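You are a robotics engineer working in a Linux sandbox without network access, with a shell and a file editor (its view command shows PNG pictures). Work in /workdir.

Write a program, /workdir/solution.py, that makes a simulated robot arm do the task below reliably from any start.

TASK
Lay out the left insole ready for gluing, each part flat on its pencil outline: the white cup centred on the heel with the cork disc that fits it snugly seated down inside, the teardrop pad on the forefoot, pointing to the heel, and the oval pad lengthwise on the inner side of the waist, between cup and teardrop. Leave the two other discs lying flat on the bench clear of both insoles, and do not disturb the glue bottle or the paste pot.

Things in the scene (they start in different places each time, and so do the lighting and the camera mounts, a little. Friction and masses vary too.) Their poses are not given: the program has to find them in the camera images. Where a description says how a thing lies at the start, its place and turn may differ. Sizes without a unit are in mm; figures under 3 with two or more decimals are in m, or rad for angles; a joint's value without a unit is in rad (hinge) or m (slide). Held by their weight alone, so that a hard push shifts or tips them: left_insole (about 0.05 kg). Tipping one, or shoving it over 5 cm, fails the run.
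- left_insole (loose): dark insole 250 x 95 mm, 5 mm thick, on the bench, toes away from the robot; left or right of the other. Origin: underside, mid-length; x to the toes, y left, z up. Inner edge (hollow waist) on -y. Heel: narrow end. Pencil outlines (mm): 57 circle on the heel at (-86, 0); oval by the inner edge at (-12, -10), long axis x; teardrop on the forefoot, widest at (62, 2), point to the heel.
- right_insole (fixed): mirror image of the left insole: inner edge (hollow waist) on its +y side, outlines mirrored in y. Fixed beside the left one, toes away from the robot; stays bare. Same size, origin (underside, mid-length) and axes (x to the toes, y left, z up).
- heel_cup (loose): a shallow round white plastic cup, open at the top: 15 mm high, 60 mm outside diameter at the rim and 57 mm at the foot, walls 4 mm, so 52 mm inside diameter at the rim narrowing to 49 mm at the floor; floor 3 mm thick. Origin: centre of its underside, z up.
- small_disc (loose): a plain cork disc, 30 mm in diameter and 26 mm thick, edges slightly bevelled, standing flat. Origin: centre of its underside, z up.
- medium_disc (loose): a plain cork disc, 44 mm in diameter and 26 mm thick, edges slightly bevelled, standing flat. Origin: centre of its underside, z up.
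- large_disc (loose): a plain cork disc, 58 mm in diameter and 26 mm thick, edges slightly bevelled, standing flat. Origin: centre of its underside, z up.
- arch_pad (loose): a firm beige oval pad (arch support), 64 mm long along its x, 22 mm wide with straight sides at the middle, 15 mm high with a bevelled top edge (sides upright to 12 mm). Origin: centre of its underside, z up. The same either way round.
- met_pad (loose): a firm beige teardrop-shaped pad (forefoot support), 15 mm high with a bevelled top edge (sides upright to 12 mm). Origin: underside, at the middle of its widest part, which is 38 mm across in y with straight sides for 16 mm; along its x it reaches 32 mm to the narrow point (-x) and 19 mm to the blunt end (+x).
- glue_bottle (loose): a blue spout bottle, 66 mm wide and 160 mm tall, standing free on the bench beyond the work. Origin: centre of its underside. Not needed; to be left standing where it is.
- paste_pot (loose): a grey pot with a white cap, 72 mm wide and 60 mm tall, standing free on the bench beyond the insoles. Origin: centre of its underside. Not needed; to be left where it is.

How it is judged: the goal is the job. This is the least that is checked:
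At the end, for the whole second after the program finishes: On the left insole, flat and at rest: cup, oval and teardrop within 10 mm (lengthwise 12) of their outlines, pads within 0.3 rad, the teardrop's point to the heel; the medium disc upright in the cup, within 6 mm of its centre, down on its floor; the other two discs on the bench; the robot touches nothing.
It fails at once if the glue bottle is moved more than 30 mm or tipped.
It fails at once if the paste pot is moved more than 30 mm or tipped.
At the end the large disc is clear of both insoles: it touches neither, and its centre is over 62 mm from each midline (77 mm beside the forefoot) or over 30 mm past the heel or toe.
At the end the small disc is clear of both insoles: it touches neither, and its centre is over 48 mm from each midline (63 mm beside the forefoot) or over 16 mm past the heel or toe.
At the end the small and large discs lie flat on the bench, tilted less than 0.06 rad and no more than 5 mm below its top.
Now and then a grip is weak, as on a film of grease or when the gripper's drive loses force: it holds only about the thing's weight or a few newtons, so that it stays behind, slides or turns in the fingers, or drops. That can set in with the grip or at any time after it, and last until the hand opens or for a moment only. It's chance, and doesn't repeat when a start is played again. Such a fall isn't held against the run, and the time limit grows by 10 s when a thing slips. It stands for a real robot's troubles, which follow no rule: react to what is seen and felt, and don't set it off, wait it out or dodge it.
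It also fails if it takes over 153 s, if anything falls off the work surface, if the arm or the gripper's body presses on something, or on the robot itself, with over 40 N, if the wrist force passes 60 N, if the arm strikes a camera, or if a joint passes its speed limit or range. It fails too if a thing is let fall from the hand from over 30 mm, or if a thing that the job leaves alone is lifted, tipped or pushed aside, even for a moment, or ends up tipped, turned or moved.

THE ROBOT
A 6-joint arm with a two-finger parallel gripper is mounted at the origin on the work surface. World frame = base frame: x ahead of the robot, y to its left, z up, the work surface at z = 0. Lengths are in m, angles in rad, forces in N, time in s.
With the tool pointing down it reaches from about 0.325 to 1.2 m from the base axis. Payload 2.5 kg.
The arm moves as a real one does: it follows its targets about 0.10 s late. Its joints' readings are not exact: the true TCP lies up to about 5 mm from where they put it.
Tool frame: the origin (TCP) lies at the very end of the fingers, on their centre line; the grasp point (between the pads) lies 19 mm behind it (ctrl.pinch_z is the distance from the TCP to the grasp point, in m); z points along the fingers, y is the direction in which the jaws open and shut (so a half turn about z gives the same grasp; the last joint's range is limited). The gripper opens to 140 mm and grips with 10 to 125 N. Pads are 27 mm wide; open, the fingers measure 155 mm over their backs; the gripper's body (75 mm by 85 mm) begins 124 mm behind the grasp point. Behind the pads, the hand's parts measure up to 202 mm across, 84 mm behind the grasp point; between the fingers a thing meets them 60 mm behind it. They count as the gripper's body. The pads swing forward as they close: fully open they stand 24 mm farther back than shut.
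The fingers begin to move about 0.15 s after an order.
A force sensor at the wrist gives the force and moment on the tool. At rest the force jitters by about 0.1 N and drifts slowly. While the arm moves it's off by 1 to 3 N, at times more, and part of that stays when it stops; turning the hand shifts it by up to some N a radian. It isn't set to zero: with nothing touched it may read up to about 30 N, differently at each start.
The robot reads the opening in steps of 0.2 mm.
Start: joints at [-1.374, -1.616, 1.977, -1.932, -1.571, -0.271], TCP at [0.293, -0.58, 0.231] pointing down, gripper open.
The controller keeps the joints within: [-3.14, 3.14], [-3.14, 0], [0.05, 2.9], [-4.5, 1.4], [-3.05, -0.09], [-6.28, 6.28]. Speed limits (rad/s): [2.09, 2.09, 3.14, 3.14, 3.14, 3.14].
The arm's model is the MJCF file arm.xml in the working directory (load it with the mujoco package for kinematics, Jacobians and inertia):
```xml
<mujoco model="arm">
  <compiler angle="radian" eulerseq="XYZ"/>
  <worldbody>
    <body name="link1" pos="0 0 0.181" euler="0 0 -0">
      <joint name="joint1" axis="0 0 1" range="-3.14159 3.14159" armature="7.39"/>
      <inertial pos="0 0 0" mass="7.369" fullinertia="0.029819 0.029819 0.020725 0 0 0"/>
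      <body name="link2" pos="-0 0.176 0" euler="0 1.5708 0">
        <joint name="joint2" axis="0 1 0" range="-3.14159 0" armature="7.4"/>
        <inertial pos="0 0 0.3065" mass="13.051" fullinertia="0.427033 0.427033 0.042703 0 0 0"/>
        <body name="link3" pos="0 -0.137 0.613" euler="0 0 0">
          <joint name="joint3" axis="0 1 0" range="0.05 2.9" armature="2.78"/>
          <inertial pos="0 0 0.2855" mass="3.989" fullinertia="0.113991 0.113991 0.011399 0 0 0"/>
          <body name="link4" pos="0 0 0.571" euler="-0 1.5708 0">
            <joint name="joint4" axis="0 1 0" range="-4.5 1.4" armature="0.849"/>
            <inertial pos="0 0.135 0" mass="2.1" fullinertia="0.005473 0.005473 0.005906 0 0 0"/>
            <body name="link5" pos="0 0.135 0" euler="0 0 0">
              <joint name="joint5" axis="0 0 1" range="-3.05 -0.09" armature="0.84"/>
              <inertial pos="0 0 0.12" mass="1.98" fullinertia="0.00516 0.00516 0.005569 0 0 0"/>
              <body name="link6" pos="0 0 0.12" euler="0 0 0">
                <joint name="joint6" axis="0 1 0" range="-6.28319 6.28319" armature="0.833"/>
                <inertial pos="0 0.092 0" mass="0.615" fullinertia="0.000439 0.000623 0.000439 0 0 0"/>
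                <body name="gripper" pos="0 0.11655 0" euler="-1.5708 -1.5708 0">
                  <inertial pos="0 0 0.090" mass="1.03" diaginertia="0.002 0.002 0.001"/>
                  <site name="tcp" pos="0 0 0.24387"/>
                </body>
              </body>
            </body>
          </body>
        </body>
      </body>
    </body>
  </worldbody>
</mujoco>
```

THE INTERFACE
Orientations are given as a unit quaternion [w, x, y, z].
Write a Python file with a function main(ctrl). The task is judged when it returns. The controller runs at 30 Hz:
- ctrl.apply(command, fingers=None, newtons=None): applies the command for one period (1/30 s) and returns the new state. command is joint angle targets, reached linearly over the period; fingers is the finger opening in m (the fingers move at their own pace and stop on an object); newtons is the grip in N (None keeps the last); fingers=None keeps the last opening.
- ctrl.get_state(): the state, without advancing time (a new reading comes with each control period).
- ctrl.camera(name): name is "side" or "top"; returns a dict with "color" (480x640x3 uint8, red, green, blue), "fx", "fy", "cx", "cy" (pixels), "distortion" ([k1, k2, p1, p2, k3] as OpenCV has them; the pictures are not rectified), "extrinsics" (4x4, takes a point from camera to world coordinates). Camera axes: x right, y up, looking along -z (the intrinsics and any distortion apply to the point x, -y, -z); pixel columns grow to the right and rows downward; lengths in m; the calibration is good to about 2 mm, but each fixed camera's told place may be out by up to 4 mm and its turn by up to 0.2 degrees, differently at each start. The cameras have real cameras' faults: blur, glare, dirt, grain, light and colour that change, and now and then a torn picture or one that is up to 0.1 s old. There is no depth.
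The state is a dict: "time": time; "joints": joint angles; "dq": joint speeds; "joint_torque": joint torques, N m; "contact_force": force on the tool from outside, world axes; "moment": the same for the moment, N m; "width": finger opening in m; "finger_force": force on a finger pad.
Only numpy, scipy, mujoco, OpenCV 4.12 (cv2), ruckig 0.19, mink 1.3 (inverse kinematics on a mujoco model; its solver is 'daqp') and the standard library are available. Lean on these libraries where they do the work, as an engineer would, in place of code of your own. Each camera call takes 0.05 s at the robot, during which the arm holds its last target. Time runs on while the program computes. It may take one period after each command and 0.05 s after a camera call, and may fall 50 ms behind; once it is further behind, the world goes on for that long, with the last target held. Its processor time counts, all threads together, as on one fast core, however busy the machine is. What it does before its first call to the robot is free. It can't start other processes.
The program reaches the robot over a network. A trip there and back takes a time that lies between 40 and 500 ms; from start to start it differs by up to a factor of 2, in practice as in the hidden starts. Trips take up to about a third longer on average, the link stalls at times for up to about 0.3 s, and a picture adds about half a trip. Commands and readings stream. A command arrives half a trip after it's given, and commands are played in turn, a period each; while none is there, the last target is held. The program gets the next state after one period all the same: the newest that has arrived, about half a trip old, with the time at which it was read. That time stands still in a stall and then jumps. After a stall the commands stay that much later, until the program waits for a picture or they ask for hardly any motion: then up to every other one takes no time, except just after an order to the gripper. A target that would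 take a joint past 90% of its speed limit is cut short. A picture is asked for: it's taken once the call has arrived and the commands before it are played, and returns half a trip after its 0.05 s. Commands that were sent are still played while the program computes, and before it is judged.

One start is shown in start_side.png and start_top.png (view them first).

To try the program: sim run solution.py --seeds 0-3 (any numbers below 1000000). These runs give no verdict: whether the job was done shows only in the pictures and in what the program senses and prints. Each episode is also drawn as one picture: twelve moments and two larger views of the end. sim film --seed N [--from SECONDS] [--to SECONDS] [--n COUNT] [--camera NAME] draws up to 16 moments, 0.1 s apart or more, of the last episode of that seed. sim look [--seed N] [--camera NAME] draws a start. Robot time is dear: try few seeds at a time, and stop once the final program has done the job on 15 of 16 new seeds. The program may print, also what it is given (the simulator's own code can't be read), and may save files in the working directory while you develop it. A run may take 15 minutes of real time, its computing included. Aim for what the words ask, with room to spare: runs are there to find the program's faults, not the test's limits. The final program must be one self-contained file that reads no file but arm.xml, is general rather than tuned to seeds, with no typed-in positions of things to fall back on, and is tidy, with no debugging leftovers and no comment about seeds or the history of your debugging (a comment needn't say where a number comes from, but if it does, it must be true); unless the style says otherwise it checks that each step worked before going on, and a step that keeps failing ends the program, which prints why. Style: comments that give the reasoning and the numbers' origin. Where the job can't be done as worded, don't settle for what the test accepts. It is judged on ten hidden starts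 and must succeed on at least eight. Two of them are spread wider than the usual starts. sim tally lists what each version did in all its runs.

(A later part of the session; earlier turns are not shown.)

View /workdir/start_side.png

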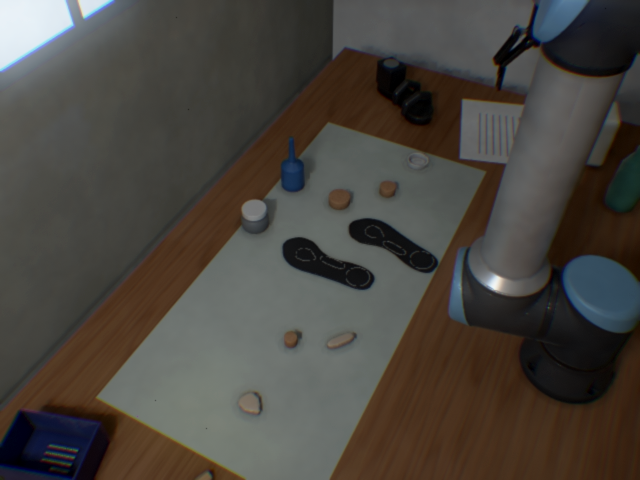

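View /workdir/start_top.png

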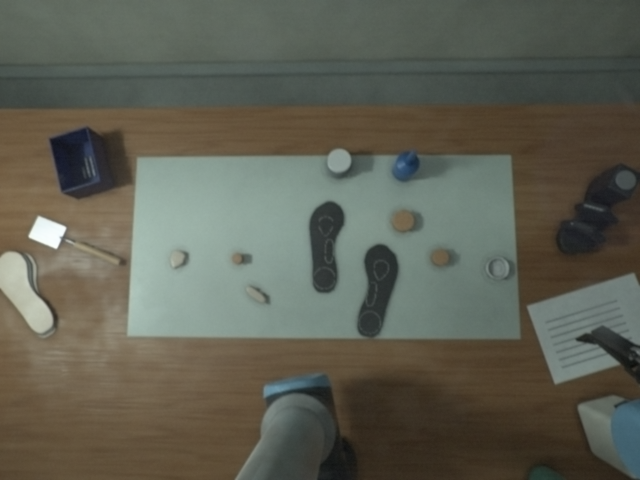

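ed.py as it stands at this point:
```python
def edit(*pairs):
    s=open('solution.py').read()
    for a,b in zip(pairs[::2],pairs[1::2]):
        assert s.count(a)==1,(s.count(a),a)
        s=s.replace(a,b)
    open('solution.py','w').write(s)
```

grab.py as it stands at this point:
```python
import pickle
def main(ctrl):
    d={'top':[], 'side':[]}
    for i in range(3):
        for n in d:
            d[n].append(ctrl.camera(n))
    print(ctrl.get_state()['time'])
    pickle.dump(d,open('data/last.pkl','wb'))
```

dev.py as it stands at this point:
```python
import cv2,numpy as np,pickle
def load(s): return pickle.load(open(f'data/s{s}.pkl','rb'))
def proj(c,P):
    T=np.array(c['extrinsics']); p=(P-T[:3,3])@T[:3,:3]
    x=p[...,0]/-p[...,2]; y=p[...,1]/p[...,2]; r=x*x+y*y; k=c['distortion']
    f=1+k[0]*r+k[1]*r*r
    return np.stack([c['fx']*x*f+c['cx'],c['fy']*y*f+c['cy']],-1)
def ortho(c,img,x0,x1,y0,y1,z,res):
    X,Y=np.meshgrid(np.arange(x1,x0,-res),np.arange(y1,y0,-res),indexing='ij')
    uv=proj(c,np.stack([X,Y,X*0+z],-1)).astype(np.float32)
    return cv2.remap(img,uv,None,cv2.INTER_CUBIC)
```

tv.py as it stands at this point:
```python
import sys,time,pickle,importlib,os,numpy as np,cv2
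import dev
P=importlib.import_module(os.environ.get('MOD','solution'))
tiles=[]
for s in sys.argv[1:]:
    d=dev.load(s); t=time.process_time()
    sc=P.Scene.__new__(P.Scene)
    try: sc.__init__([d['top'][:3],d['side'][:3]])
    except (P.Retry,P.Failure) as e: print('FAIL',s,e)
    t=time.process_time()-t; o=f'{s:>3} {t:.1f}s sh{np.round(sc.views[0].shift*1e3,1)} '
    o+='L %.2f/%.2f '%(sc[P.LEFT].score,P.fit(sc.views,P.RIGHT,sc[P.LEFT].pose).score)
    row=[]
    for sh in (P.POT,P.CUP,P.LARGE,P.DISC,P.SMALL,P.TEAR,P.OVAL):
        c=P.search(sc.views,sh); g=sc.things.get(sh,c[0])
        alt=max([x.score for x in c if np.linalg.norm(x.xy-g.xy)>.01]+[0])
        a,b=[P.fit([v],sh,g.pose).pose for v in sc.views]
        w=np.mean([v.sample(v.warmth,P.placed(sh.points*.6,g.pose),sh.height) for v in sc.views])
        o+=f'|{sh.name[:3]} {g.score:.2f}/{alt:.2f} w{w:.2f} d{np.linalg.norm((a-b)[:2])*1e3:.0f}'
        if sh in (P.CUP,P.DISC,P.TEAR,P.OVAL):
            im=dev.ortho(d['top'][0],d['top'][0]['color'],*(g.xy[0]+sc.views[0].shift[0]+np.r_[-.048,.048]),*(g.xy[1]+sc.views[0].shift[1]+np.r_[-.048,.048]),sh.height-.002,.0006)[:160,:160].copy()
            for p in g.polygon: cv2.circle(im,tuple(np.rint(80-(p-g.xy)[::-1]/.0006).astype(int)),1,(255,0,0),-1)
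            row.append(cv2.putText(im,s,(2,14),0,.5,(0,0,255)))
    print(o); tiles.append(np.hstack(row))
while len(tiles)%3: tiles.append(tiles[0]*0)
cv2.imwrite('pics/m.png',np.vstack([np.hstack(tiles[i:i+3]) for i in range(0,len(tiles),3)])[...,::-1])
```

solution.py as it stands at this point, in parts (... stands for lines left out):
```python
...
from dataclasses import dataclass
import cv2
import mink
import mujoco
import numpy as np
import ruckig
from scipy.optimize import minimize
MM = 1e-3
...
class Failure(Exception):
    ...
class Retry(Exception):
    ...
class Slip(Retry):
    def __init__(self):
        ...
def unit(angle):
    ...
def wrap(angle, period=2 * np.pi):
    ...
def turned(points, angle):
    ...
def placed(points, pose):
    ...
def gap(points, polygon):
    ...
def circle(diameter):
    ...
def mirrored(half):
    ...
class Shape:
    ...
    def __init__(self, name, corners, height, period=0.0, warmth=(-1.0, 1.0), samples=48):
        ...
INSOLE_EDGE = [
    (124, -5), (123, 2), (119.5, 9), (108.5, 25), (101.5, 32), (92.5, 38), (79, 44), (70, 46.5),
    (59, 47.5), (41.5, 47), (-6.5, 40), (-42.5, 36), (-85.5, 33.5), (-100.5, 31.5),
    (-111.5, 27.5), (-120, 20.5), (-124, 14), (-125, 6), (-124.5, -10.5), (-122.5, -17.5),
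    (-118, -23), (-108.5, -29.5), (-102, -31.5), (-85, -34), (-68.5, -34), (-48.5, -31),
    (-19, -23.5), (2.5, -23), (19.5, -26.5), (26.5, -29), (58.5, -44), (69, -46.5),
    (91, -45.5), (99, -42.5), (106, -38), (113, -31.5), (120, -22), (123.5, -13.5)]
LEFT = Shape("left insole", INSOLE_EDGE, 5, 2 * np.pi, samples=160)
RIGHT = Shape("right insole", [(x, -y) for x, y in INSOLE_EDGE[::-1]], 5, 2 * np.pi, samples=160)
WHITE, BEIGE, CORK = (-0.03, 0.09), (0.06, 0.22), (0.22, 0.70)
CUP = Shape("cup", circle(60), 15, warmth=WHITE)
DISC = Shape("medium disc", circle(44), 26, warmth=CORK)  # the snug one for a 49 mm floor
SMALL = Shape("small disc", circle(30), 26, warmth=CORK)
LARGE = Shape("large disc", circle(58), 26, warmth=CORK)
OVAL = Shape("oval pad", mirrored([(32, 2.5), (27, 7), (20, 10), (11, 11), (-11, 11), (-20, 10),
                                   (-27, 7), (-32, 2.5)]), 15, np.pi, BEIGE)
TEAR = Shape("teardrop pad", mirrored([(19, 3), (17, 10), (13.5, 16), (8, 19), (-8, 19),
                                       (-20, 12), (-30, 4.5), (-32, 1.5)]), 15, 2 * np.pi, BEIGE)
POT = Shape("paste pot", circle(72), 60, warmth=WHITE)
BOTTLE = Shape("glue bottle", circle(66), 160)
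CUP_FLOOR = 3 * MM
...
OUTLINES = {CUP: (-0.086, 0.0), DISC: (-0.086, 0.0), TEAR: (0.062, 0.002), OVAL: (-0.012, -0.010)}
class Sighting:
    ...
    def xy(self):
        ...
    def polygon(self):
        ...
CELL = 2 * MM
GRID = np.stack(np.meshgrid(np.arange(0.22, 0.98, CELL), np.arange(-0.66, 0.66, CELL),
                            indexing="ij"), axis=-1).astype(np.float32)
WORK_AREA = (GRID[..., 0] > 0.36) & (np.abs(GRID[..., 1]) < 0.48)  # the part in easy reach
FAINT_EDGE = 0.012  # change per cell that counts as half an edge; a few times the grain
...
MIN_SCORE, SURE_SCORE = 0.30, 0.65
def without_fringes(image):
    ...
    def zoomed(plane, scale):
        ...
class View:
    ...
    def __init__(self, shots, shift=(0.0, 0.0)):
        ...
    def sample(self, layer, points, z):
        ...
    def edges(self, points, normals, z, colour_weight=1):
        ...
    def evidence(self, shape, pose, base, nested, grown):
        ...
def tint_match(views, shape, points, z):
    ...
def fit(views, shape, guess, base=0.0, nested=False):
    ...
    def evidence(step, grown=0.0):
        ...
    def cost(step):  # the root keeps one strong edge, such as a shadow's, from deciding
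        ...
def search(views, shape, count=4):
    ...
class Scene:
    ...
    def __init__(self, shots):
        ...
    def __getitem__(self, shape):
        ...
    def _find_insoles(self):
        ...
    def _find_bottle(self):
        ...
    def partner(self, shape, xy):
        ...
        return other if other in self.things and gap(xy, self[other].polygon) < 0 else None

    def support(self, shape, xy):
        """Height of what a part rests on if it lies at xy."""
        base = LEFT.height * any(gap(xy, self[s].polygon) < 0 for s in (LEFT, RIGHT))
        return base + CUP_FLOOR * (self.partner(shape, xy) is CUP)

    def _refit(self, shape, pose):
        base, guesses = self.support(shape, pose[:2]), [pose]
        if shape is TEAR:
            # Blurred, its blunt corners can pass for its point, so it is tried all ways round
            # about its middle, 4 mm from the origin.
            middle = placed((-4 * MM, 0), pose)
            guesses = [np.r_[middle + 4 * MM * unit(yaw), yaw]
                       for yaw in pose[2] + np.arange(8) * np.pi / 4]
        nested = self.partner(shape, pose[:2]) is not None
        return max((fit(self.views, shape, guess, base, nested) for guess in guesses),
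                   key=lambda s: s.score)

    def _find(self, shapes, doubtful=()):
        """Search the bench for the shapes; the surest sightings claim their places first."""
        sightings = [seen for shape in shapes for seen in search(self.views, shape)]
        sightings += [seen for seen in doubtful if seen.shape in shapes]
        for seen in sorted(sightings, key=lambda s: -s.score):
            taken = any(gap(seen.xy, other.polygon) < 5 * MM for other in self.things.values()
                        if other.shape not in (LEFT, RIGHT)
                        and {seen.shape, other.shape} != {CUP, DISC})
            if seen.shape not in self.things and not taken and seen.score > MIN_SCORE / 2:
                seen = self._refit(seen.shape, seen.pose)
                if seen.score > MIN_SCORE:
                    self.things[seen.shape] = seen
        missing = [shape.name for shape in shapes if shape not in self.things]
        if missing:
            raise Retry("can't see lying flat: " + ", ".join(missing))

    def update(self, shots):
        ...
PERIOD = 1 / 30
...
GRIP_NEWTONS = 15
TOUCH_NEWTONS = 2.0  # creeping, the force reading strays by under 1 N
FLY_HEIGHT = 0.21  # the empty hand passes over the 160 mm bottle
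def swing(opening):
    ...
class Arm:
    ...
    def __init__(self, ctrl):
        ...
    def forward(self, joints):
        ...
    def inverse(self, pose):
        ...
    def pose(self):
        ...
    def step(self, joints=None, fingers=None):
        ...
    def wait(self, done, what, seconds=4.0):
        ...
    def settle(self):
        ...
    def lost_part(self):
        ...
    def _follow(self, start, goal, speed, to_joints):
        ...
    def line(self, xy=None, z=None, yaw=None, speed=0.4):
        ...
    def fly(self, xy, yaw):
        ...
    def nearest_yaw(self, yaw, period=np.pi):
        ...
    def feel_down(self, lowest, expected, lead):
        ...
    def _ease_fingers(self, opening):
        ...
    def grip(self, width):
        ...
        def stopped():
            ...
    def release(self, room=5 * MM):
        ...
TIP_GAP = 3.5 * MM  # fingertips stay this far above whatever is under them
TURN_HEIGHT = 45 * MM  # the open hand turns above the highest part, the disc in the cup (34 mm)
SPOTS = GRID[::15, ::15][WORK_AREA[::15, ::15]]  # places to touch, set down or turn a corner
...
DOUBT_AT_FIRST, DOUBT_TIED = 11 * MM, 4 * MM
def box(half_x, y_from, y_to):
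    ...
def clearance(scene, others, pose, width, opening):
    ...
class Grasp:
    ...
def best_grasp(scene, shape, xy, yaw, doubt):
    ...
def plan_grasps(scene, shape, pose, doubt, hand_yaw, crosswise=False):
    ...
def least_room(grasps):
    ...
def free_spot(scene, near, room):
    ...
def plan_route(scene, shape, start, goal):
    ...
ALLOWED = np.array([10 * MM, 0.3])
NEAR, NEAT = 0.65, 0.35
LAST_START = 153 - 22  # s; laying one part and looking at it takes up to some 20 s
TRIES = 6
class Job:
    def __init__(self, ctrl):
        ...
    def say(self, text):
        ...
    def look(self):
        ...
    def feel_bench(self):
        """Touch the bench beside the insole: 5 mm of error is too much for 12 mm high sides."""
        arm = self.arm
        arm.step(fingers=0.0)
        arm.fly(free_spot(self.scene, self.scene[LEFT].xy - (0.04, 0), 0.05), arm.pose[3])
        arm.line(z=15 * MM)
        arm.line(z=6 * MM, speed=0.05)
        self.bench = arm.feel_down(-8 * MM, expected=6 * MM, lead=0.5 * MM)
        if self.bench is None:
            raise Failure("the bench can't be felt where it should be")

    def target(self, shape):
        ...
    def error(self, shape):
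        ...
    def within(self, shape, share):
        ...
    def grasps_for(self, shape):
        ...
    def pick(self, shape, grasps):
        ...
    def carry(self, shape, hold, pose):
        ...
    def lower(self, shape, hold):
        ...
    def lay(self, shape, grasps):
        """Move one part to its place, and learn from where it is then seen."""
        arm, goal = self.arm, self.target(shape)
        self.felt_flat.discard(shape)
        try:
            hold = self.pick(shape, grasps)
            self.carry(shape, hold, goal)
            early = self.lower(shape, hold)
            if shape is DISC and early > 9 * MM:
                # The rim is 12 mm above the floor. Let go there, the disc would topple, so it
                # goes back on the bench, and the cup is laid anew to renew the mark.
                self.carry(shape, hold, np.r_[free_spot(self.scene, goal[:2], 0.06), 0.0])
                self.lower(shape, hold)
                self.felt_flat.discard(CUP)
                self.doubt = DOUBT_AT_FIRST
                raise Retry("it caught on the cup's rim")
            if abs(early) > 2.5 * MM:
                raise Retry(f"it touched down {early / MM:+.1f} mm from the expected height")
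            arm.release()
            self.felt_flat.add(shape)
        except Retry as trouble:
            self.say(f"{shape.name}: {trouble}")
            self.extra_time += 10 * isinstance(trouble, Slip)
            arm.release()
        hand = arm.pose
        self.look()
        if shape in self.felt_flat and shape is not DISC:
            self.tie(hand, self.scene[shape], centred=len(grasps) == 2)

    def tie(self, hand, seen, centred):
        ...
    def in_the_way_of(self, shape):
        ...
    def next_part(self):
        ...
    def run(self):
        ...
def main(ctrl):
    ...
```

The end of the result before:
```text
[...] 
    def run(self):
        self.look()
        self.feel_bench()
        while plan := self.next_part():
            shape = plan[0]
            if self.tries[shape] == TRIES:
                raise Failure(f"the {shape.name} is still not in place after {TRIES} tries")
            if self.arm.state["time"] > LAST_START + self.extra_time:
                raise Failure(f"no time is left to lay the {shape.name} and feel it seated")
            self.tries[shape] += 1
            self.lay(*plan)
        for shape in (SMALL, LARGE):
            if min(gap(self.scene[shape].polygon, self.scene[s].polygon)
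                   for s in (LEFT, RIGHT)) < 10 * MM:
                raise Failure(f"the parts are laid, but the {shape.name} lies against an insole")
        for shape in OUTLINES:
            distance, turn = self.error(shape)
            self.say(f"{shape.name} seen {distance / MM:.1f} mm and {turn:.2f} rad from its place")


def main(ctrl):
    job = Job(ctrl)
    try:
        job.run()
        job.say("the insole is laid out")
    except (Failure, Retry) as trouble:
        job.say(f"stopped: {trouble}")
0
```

```bash
cd /workdir; python - <<'E'
from ed import edit
edit('''        arm.line(z=6 * MM, speed=0.05)
        self.bench = arm.feel_down(-8 * MM, expected=6 * MM, lead=0.5 * MM)
''','''        arm.line(z=7 * MM, speed=0.05)  # trials touched at about 2 mm; 5 more for the readings
        self.bench = arm.feel_down(-8 * MM, expected=7 * MM, lead=0.5 * MM)
''')
E
sim run solution.py --seeds 200-207 --film
```

```text
seed 200: ran (118.62 s, 2.9 s of it while the program computed)
  peaks (forces smoothed over 0.04 s; joint_speed as a share of its limit): {'wrist_N': 24.79, 'joint_speed': 0.6}
  printed:
     21.8 s: cup: it slipped out of the fingers
    117.1 s: cup seen 0.7 mm and 0.00 rad from its place
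    117.1 s: medium disc seen 0.4 mm and 0.00 rad from its place
    117.1 s: teardrop pad seen 3.5 mm and 0.04 rad from its place
    117.1 s: oval pad seen 2.1 mm and 0.00 rad from its place
    117.1 s: the insole is laid out
seed 201: ran (94.16 s, 3.03 s of it while the program computed)
  peaks (forces smoothed over 0.04 s; joint_speed as a share of its limit): {'wrist_N': 9.94, 'joint_speed': 0.6}
  printed:
     92.7 s: cup seen 0.3 mm and 0.00 rad from its place
     92.7 s: medium disc seen 1.3 mm and 0.00 rad from its place
     92.7 s: teardrop pad seen 1.0 mm and 0.02 rad from its place
     92.7 s: oval pad seen 1.0 mm and 0.01 rad from its place
     92.7 s: the insole is laid out
seed 202: ran (108.35 s, 3.12 s of it while the program computed)
  peaks (forces smoothed over 0.04 s; joint_speed as a share of its limit): {'wrist_N': 21.34, 'joint_speed': 0.6}
  printed:
    106.9 s: cup seen 0.1 mm and 0.00 rad from its place
    106.9 s: medium disc seen 1.3 mm and 0.00 rad from its place
    106.9 s: teardrop pad seen 0.7 mm and 0.00 rad from its place
    106.9 s: oval pad seen 1.5 mm and 0.01 rad from its place
    106.9 s: the insole is laid out
seed 203: ran (145.11 s, 3.38 s of it while the program computed)
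  peaks (forces smoothed over 0.04 s; joint_speed as a share of its limit): {'wrist_N': 20.62, 'joint_speed': 0.6}
  printed:
     31.3 s: cup: it touched down -2.8 mm from the expected height
     52.6 s: cup: it touched down -2.8 mm from the expected height
    143.6 s: cup seen 0.2 mm and 0.00 rad from its place
    143.6 s: medium disc seen 1.8 mm and 0.00 rad from its place
    143.6 s: teardrop pad seen 1.4 mm and 0.02 rad from its place
    143.6 s: oval pad seen 0.4 mm and 0.00 rad from its place
    143.6 s: the insole is laid out
seed 204: ran (115.53 s, 2.62 s of it while the program computed)
  peaks (forces smoothed over 0.04 s; joint_speed as a share of its limit): {'wrist_N': 21.26, 'joint_speed': 0.6}
  printed:
     38.1 s: cup: it slipped out of the fingers
    114.0 s: cup seen 0.5 mm and 0.00 rad from its place
    114.0 s: medium disc seen 1.1 mm and 0.00 rad from its place
    114.0 s: teardrop pad seen 1.1 mm and 0.02 rad from its place
    114.0 s: oval pad seen 1.3 mm and 0.00 rad from its place
    114.0 s: the insole is laid out
seed 205: ran (119.44 s, 2.67 s of it while the program computed)
  peaks (forces smoothed over 0.04 s; joint_speed as a share of its limit): {'wrist_N': 19.92, 'joint_speed': 0.6}
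  printed:
     97.5 s: oval pad: it touched down +3.8 mm from the expected height
    117.9 s: cup seen 0.7 mm and 0.00 rad from its place
    117.9 s: medium disc seen 1.7 mm and 0.00 rad from its place
    117.9 s: teardrop pad seen 2.2 mm and 0.01 rad from its place
    117.9 s: oval pad seen 0.3 mm and 0.00 rad from its place
    117.9 s: the insole is laid out
seed 206: ran (100.56 s, 2.98 s of it while the program computed)
  peaks (forces smoothed over 0.04 s; joint_speed as a share of its limit): {'wrist_N': 13.82, 'joint_speed': 0.6}
  printed:
     99.0 s: cup seen 0.3 mm and 0.00 rad from its place
     99.0 s: medium disc seen 0.9 mm and 0.00 rad from its place
     99.0 s: teardrop pad seen 0.5 mm and 0.03 rad from its place
     99.0 s: oval pad seen 1.2 mm and 0.01 rad from its place
     99.0 s: the insole is laid out
seed 207: ran (133.45 s, 3.48 s of it while the program computed)
  peaks (forces smoothed over 0.04 s; joint_speed as a share of its limit): {'wrist_N': 15.95, 'joint_speed': 0.6}
  printed:
     74.1 s: teardrop pad: the fingers closed to 46.0 mm instead of 38
    131.8 s: cup seen 0.7 mm and 0.00 rad from its place
    131.8 s: medium disc seen 2.7 mm and 0.00 rad from its place
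    131.8 s: teardrop pad seen 0.9 mm and 0.02 rad from its place
    131.8 s: oval pad seen 0.4 mm and 0.01 rad from its place
    131.8 s: the insole is laid out
seed 200 drawn, picture: /workdir/pics/film_41_200.png
seed 201 drawn, picture: /workdir/pics/film_41_201.png
seed 202 drawn, picture: /workdir/pics/film_41_202.png
seed 203 drawn, picture: /workdir/pics/film_41_203.png
seed 204 drawn, picture: /workdir/pics/film_41_204.png
seed 205 drawn, picture: /workdir/pics/film_41_205.png
seed 206 drawn, picture: /workdir/pics/film_41_206.png
seed 207 drawn, picture: /workdir/pics/film_41_207.png
8 run
```

```bash
cd /workdir; cat > ends.py <<'E'
import sys,cv2,numpy as np
T=[cv2.putText(cv2.resize(cv2.imread(f)[790:1020,80:500],None,fx=2.2,fy=2.2,interpolation=cv2.INTER_CUBIC),f[-7:-4],(5,25),0,.9,(255,255,255),2) for f in sys.argv[1:]]
cv2.imwrite('pics/m2.png',np.vstack([np.hstack(T[i:i+2]) for i in range(0,len(T),2)]))
E
python ends.py pics/film_41_20?.png; sim run grab.py --seeds 207 >/dev/null; mv data/last.pkl data/s207.pkl; python tv.py 207; python - <<'E'
import dev,solution as P,numpy as np,cv2
d=dev.load(207); sc=P.Scene([d['top'],d['side']]); g=sc[P.TEAR]; p=g.pose; mid=P.placed((-.004,0),p)
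for y in p[2]+np.arange(8)*np.pi/4:
    f=P.fit(sc.views,P.TEAR,np.r_[mid+.004*P.unit(y),y]); print(np.round(f.pose,3),round(P.wrap(f.pose[2]),2),round(f.score,3))
r=[]
for n,v in zip(d,sc.views):
    im=dev.ortho(d[n][0],d[n][0]['color'],*(g.xy[0]+v.shift[0]+np.r_[-.06,.06]),*(g.xy[1]+v.shift[1]+np.r_[-.06,.06]),.013,.0003)[:400,:400].copy(); r.append(im.copy())
    for q in g.polygon: cv2.circle(im,tuple(np.rint(200-(q-g.xy)[::-1]/.0003).astype(int)),1,(255,0,0),-1)
    r.append(im)
cv2.imwrite('pics/m.png',np.hstack(r)[...,::-1])
E
(cat solution.py; echo "LAST_START=25"; cat hooks.txt) > dbg.py; sim run dbg.py --seeds 203 | cut -c1-150
```

View /workdir/pics/m2.png

View /workdir/pics/m.png

```text
207 3.6s sh[-2.9 -2.4] L 0.91/0.50 |pas 0.79/0.31 w0.02 d1|cup 0.77/0.16 w0.01 d0|lar 0.82/0.59 w0.37 d4|med 0.83/0.63 w0.43 d1|sma 0.70/0.55 w0.42 d4|tea 0.74/0.43 w0.15 d1|ova 0.73/0.32 w0.15 d0
[0.436 0.477 2.985] 2.98 0.734
[0.434 0.474 3.907] -2.38 0.651
[0.436 0.473 4.685] -1.6 0.661
[0.442 0.473 5.331] -0.95 0.528
[0.446 0.478 6.162] -0.12 0.544
[0.438 0.482 7.032] 0.75 0.676
[0.438 0.478 7.16 ] 0.88 0.683
[0.437 0.479 8.459] 2.18 0.523
seed 203: ran (35.05 s, 1.65 s of it while the program computed)
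  peaks (forces smoothed over 0.04 s; joint_speed as a share of its limit): {'wrist_N': 16.82, 'joint_speed': 0.57}
  printed:
    tag 21397
      3.5 s: look cup(159.7,260.6)0.53 med(48.8,-279.9)0.83 tea(-111.1,-401.2,0.18)0.86 ova(95.1,-275.4,1.10)0.87 sma(-27.5,194.9)0.86 lar(43.0,127.0)
     10.9 s: bench 2.1
     19.5 s:   picked cup hold 0.3 w 57.1 F 14.7 room 18
     28.2 s:   early -0.0 w 57.1 F 15.6
     33.5 s: look cup(-6.1,5.9)0.51 med(48.8,-279.9)0.83 tea(-111.0,-401.3,0.14)0.85 ova(94.8,-276.0,1.09)0.88 sma(-27.3,194.8)0.87 lar(43.0,127.1)0.8
     33.5 s: stopped: no time is left to lay the cup and feel it seated
seed 203 drawn, picture: /workdir/pics/film_43_203.png
1 run
```

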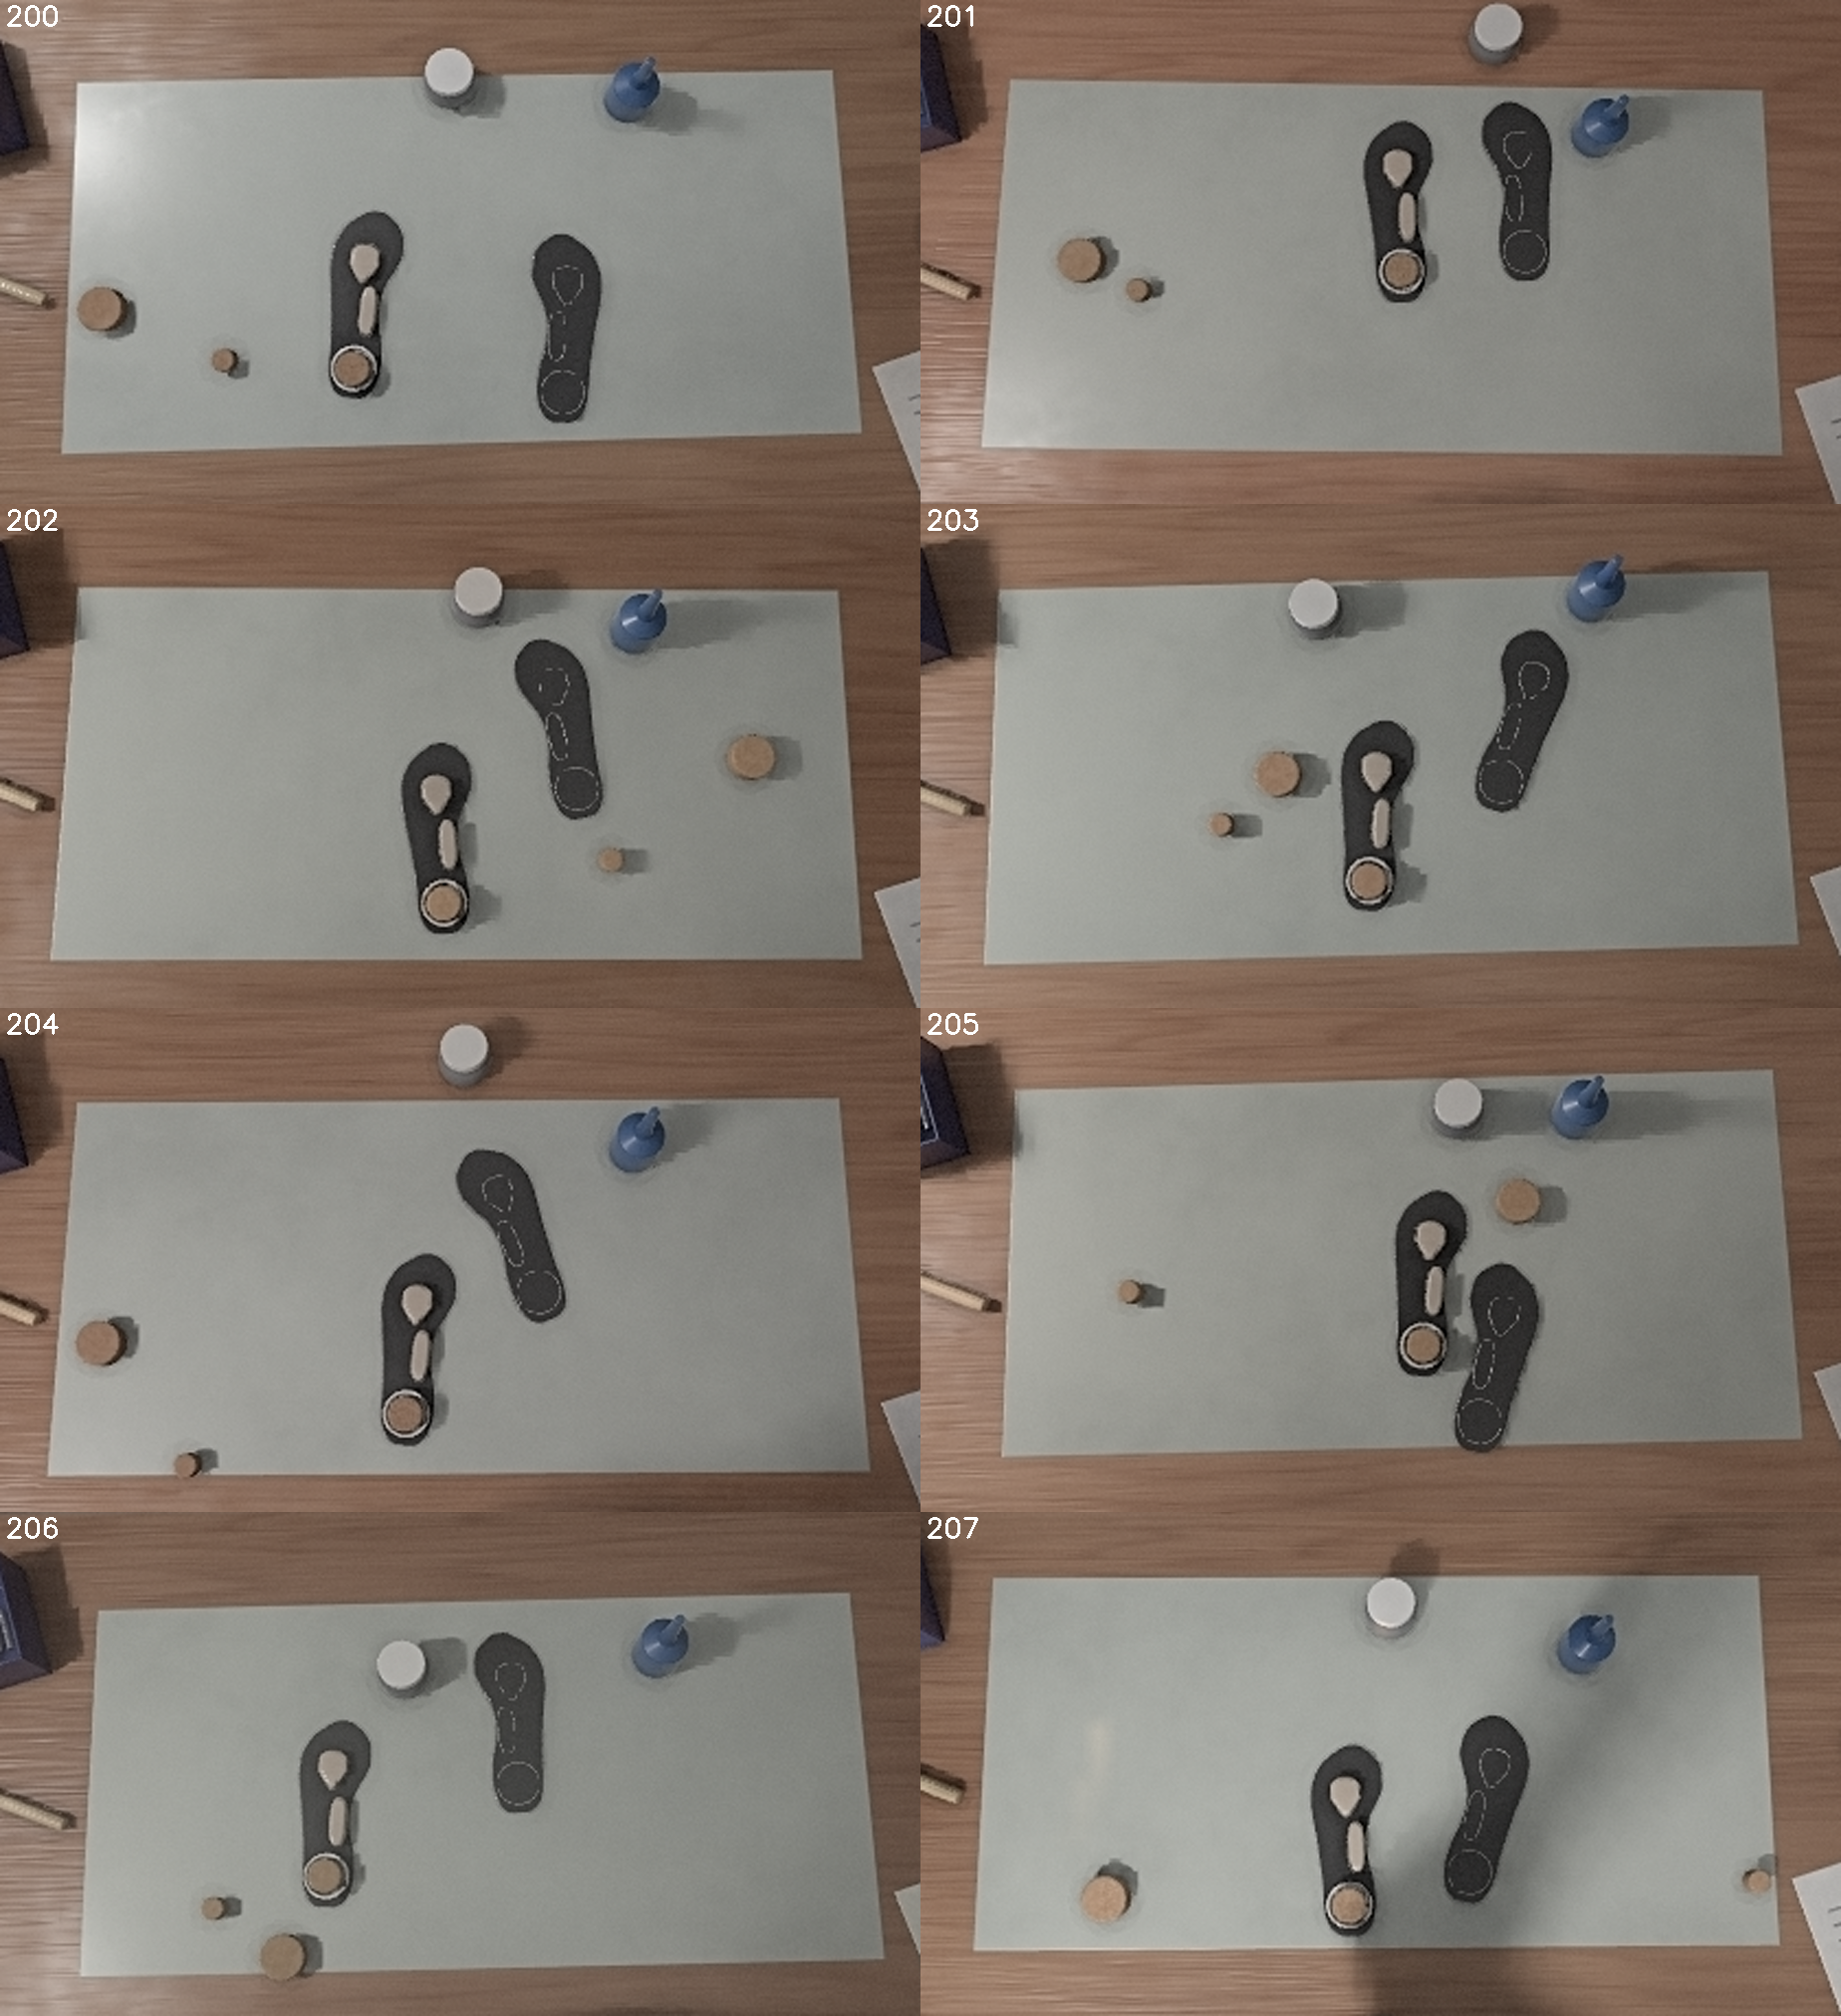

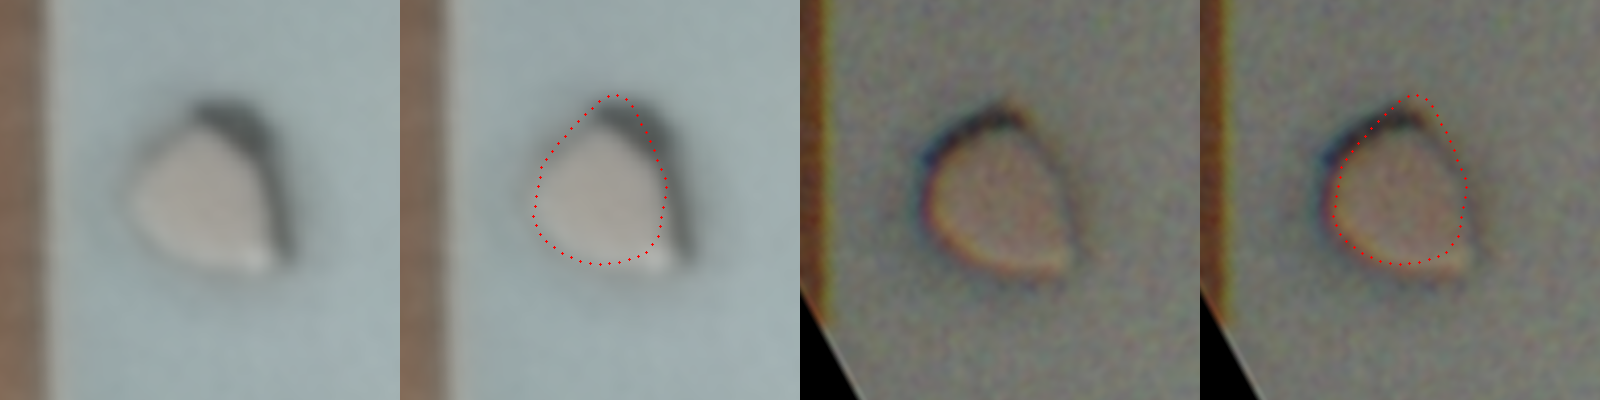

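```bash
cd /workdir; cat > ex.py <<'E'
import dev,numpy as np,cv2,solution as P
from multiprocessing import Pool
def one(s):
    d=dev.load(s); sc=P.Scene([d[n][:3] for n in d]); V=sc.views; T=P.TEAR
    p=sc[T].pose; mid=P.placed((-.004,0),p)
    f=[P.fit(V,T,np.r_[mid+.004*P.unit(y),y]) for y in p[2]+np.arange(8)*np.pi/4]
    def ring(x,g): return P.placed(T.points+g*T.normals,x.pose)
    def warm(x,g): return np.mean([v.sample(v.warmth,ring(x,g),.013) for v in V],0)
    def tint(x,g): return P.tint_match(V,T,ring(x,g),.013).mean()
    keys=[lambda x:x.score, lambda x:x.score*tint(x,-.002), lambda x:x.score*tint(x,0), lambda x:x.score*(1+tint(x,0)-tint(x,.005))/2,lambda x:x.score*(tint(x,0)-tint(x,.005)),
      lambda x:x.score-warm(x,0).std()/warm(x,-.008).mean(), lambda x:x.score-warm(x,-.002).std()/warm(x,-.008).mean()]
    r=[]
    for k in keys:
        g=max([x for x in f if np.cos(x.pose[2])>0],key=lambda x:x.score)
        r.append(k(g)-max(k(x) for x in f if abs(P.wrap(x.pose[2]-g.pose[2]))>.6))
    return r
S=[f'f{i}' for i in range(100,160)]+[0,1,2,5,8,9,10,11,13,16,18,19,20,22,23,207]
A=np.array(Pool(4).map(one,S)); np.set_printoptions(precision=3,suppress=True)
for a in A.T: print(round(a.mean(),3),round(a.std(),3),np.sort(a)[:5],[S[i] for i in np.argsort(a)[:3]],round(a[-1],3))
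E
python ex.py
```

```text
0.093 0.035 [-0.051  0.018  0.018  0.045  0.054] [207, 20, 'f133'] -0.051
0.119 0.049 [-0.094 -0.053 -0.023  0.067  0.069] ['f133', 207, 20] -0.053
0.155 0.058 [-0.108 -0.042 -0.011  0.071  0.092] ['f133', 20, 207] -0.011
0.101 0.048 [-0.103 -0.075 -0.016  0.011  0.037] ['f133', 207, 20] -0.075
0.089 0.072 [-0.231 -0.099 -0.056 -0.039 -0.014] ['f133', 207, 20] -0.099
0.185 0.084 [-0.21  -0.14   0.045  0.062  0.071] ['f133', 20, 207] 0.045
0.215 0.093 [-0.164 -0.161 -0.05   0.103  0.103] ['f133', 20, 207] -0.05
```

```bash
cd /workdir; python - <<'E' 2>/dev/null
import dev,solution as P,numpy as np,cv2
R=[]
for s in ('f133',20,207,13):
  d=dev.load(s); sc=P.Scene([d['top'],d['side']]); g=sc[P.TEAR]; print(s,g.pose); r=[]
  a=np.arange(.045,-.045,-.0003)[:300]; G=np.stack(np.meshgrid(a,a,indexing='ij'),-1)+g.xy
  for v in sc.views:
    for im in (v.sample(v.light,G,.013)*400-160,v.sample(v.warmth,G,.013)*800+60):
      im=cv2.cvtColor(np.clip(im,0,255).astype(np.uint8),8)
      for q in g.polygon: cv2.circle(im,tuple(np.rint(150-(q-g.xy)[::-1]/.0003).astype(int)),1,(0,0,255),-1)
      r.append(im)
  R.append(np.hstack(r))
cv2.imwrite('pics/m.png',np.vstack(R))
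E
```

View /workdir/pics/m.png

```text
f133 [0.48496331 0.35692813 7.57723255]
20 [0.48187325 0.49283811 7.67431161]
207 [0.43534219 0.47716864 2.97736563]
13 [0.52895179 0.48015792 6.84873244]
```

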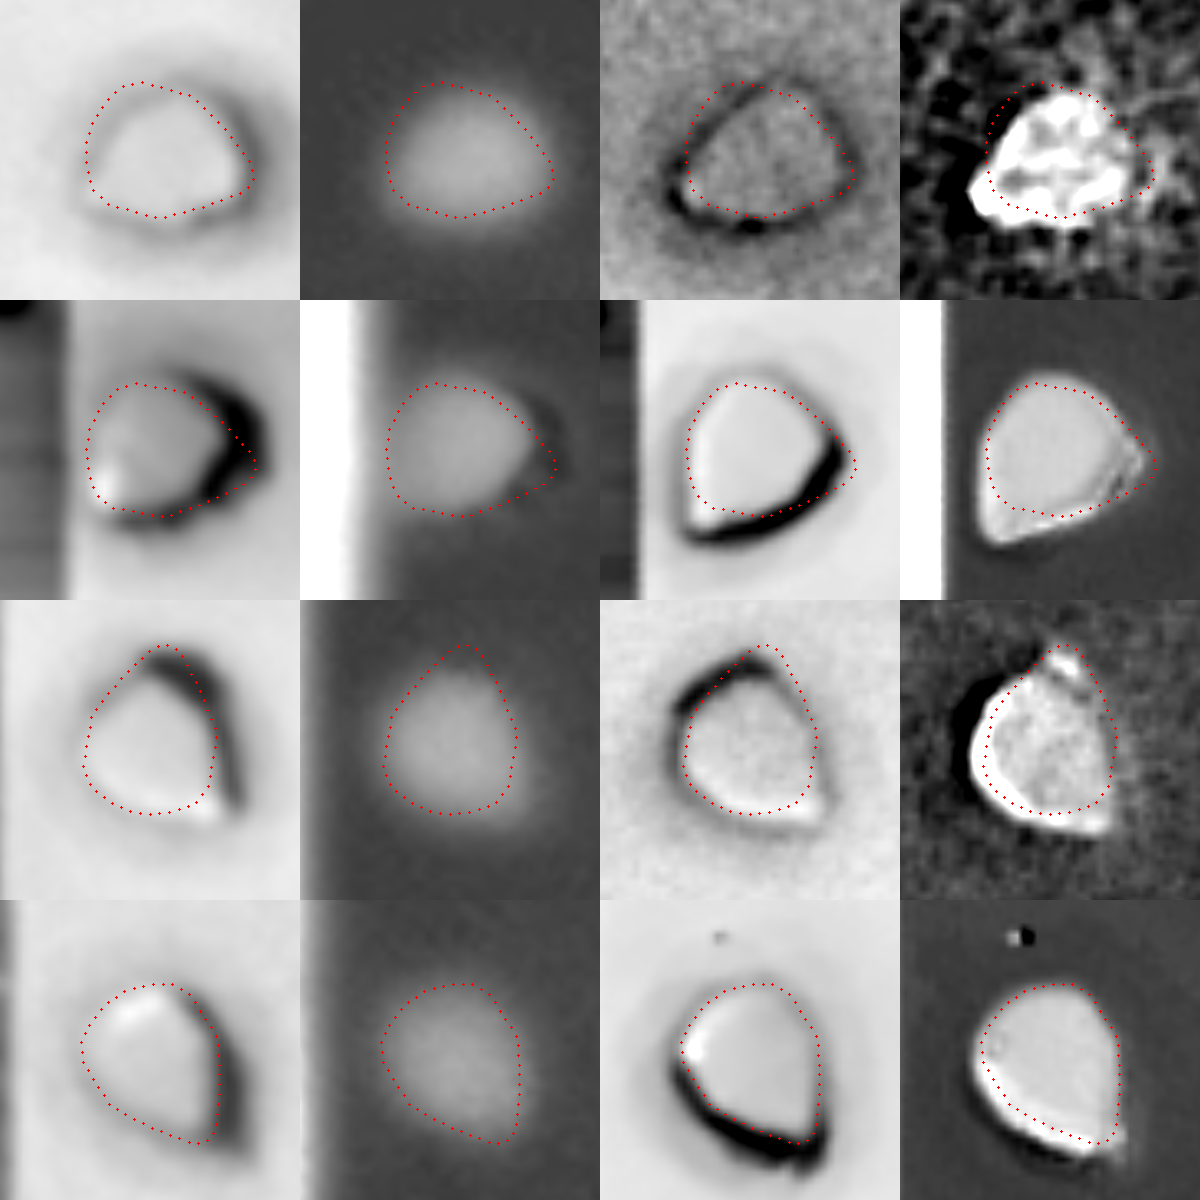

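```bash
cd /workdir; python - <<'E'
from ed import edit
s=open('solution.py').read()
def between(a,b): return s[s.index(a):s.index(b)]
edit(between("    def _refit","    def _find(self"),
'''    def _refit(self, shape, pose):
        base, nested = self.support(shape, pose[:2]), self.partner(shape, pose[:2]) is not None
        if shape is not TEAR:
            return fit(self.views, shape, pose, base, nested)

        # A blunt corner of the teardrop, with its shadow, can pass for the point. So it is tried
        # all ways round about its middle, 4 mm from the origin. Only the right outline has the
        # same colour all along it; 0.15 is beige's usual warmth.
        def merit(seen):
            warmth = [v.sample(v.warmth, seen.polygon, base + 13 * MM) for v in self.views]
            return seen.score - np.clip(np.mean(warmth, axis=0) / 0.15, 0, 1.3).std()

        middle = placed((-4 * MM, 0), pose)
        return max((fit(self.views, shape, np.r_[middle + 4 * MM * unit(yaw), yaw], base)
                    for yaw in pose[2] + np.arange(8) * np.pi / 4), key=merit)

''',
'''            if abs(early) > 2.5 * MM:
''','''            # A late touch means that the support pushed a weakly held part up in the fingers,
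            # so it is down. With the disc it may be the fingertips on the rim instead.
            if (abs(early) if shape is DISC else early) > 2.5 * MM:
''')
E
cat > ex.py <<'E'
import dev,glob,numpy as np,solution as P
from multiprocessing import Pool
def one(s):
    d=dev.load(s); sc=P.Scene([d[n][:3] for n in d]); return s,round(float(P.wrap(sc[P.TEAR].pose[2])),2)
def end(t):
    t,ks=t; d=dev.load(t+'_0'); sc=P.Scene([d[n] for n in d]); L=sc[P.LEFT].pose; o=[]
    for k in ks:
        d=dev.load(f'{t}_{k}'); sc.update([d[n] for n in d])
        o.append([k,round(float(P.wrap(sc[P.TEAR].pose[2]-L[2])),2)]+[round(float(np.linalg.norm(sc[s].xy-P.placed(P.OUTLINES[s],L))*1e3),1) for s in P.OUTLINES])
    return t,o
p=Pool(4)
r=dict(p.map(one,[f'f{i}' for i in range(100,160)]+[0,1,2,5,8,9,10,11,13,16,18,19,20,22,23,207])); print(max(map(abs,r.values())),r['f133'],r[20],r[207],r['f122'])
for x in p.map(end,[('86260',[7]),('35935',[5]),('45521',[6]),('16548',[5]),('92101',[5]),('06073',[5]),('68715',[5,7]),('32696',[8]),('26560',[10])]): print(x)
E
python ex.py
```

```text
1.27 -1.08 -0.61 0.68 -0.38
('86260', [[7, -0.01, 2.5, 3.4, 3.6, 139.5]])
('35935', [[5, 0.01, 0.2, 1.8, 3.1, 1.7]])
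('45521', [[6, -0.03, 0.4, 1.4, 1.6, 2.0]])
('16548', [[5, 0.02, 0.2, 1.1, 1.1, 0.7]])
('92101', [[5, -0.04, 0.9, 2.4, 2.8, 0.9]])
('06073', [[5, -0.05, 0.3, 1.9, 1.7, 1.4]])
('68715', [[5, 0.02, 7.3, 6.6, 47.3, 237.8], [7, -0.02, 7.3, 6.6, 1.5, 4.1]])
('32696', [[8, 0.01, 0.2, 1.4, 2.3, 0.6]])
('26560', [[10, -0.02, 2.0, 2.3, 0.5, 2.0]])
```

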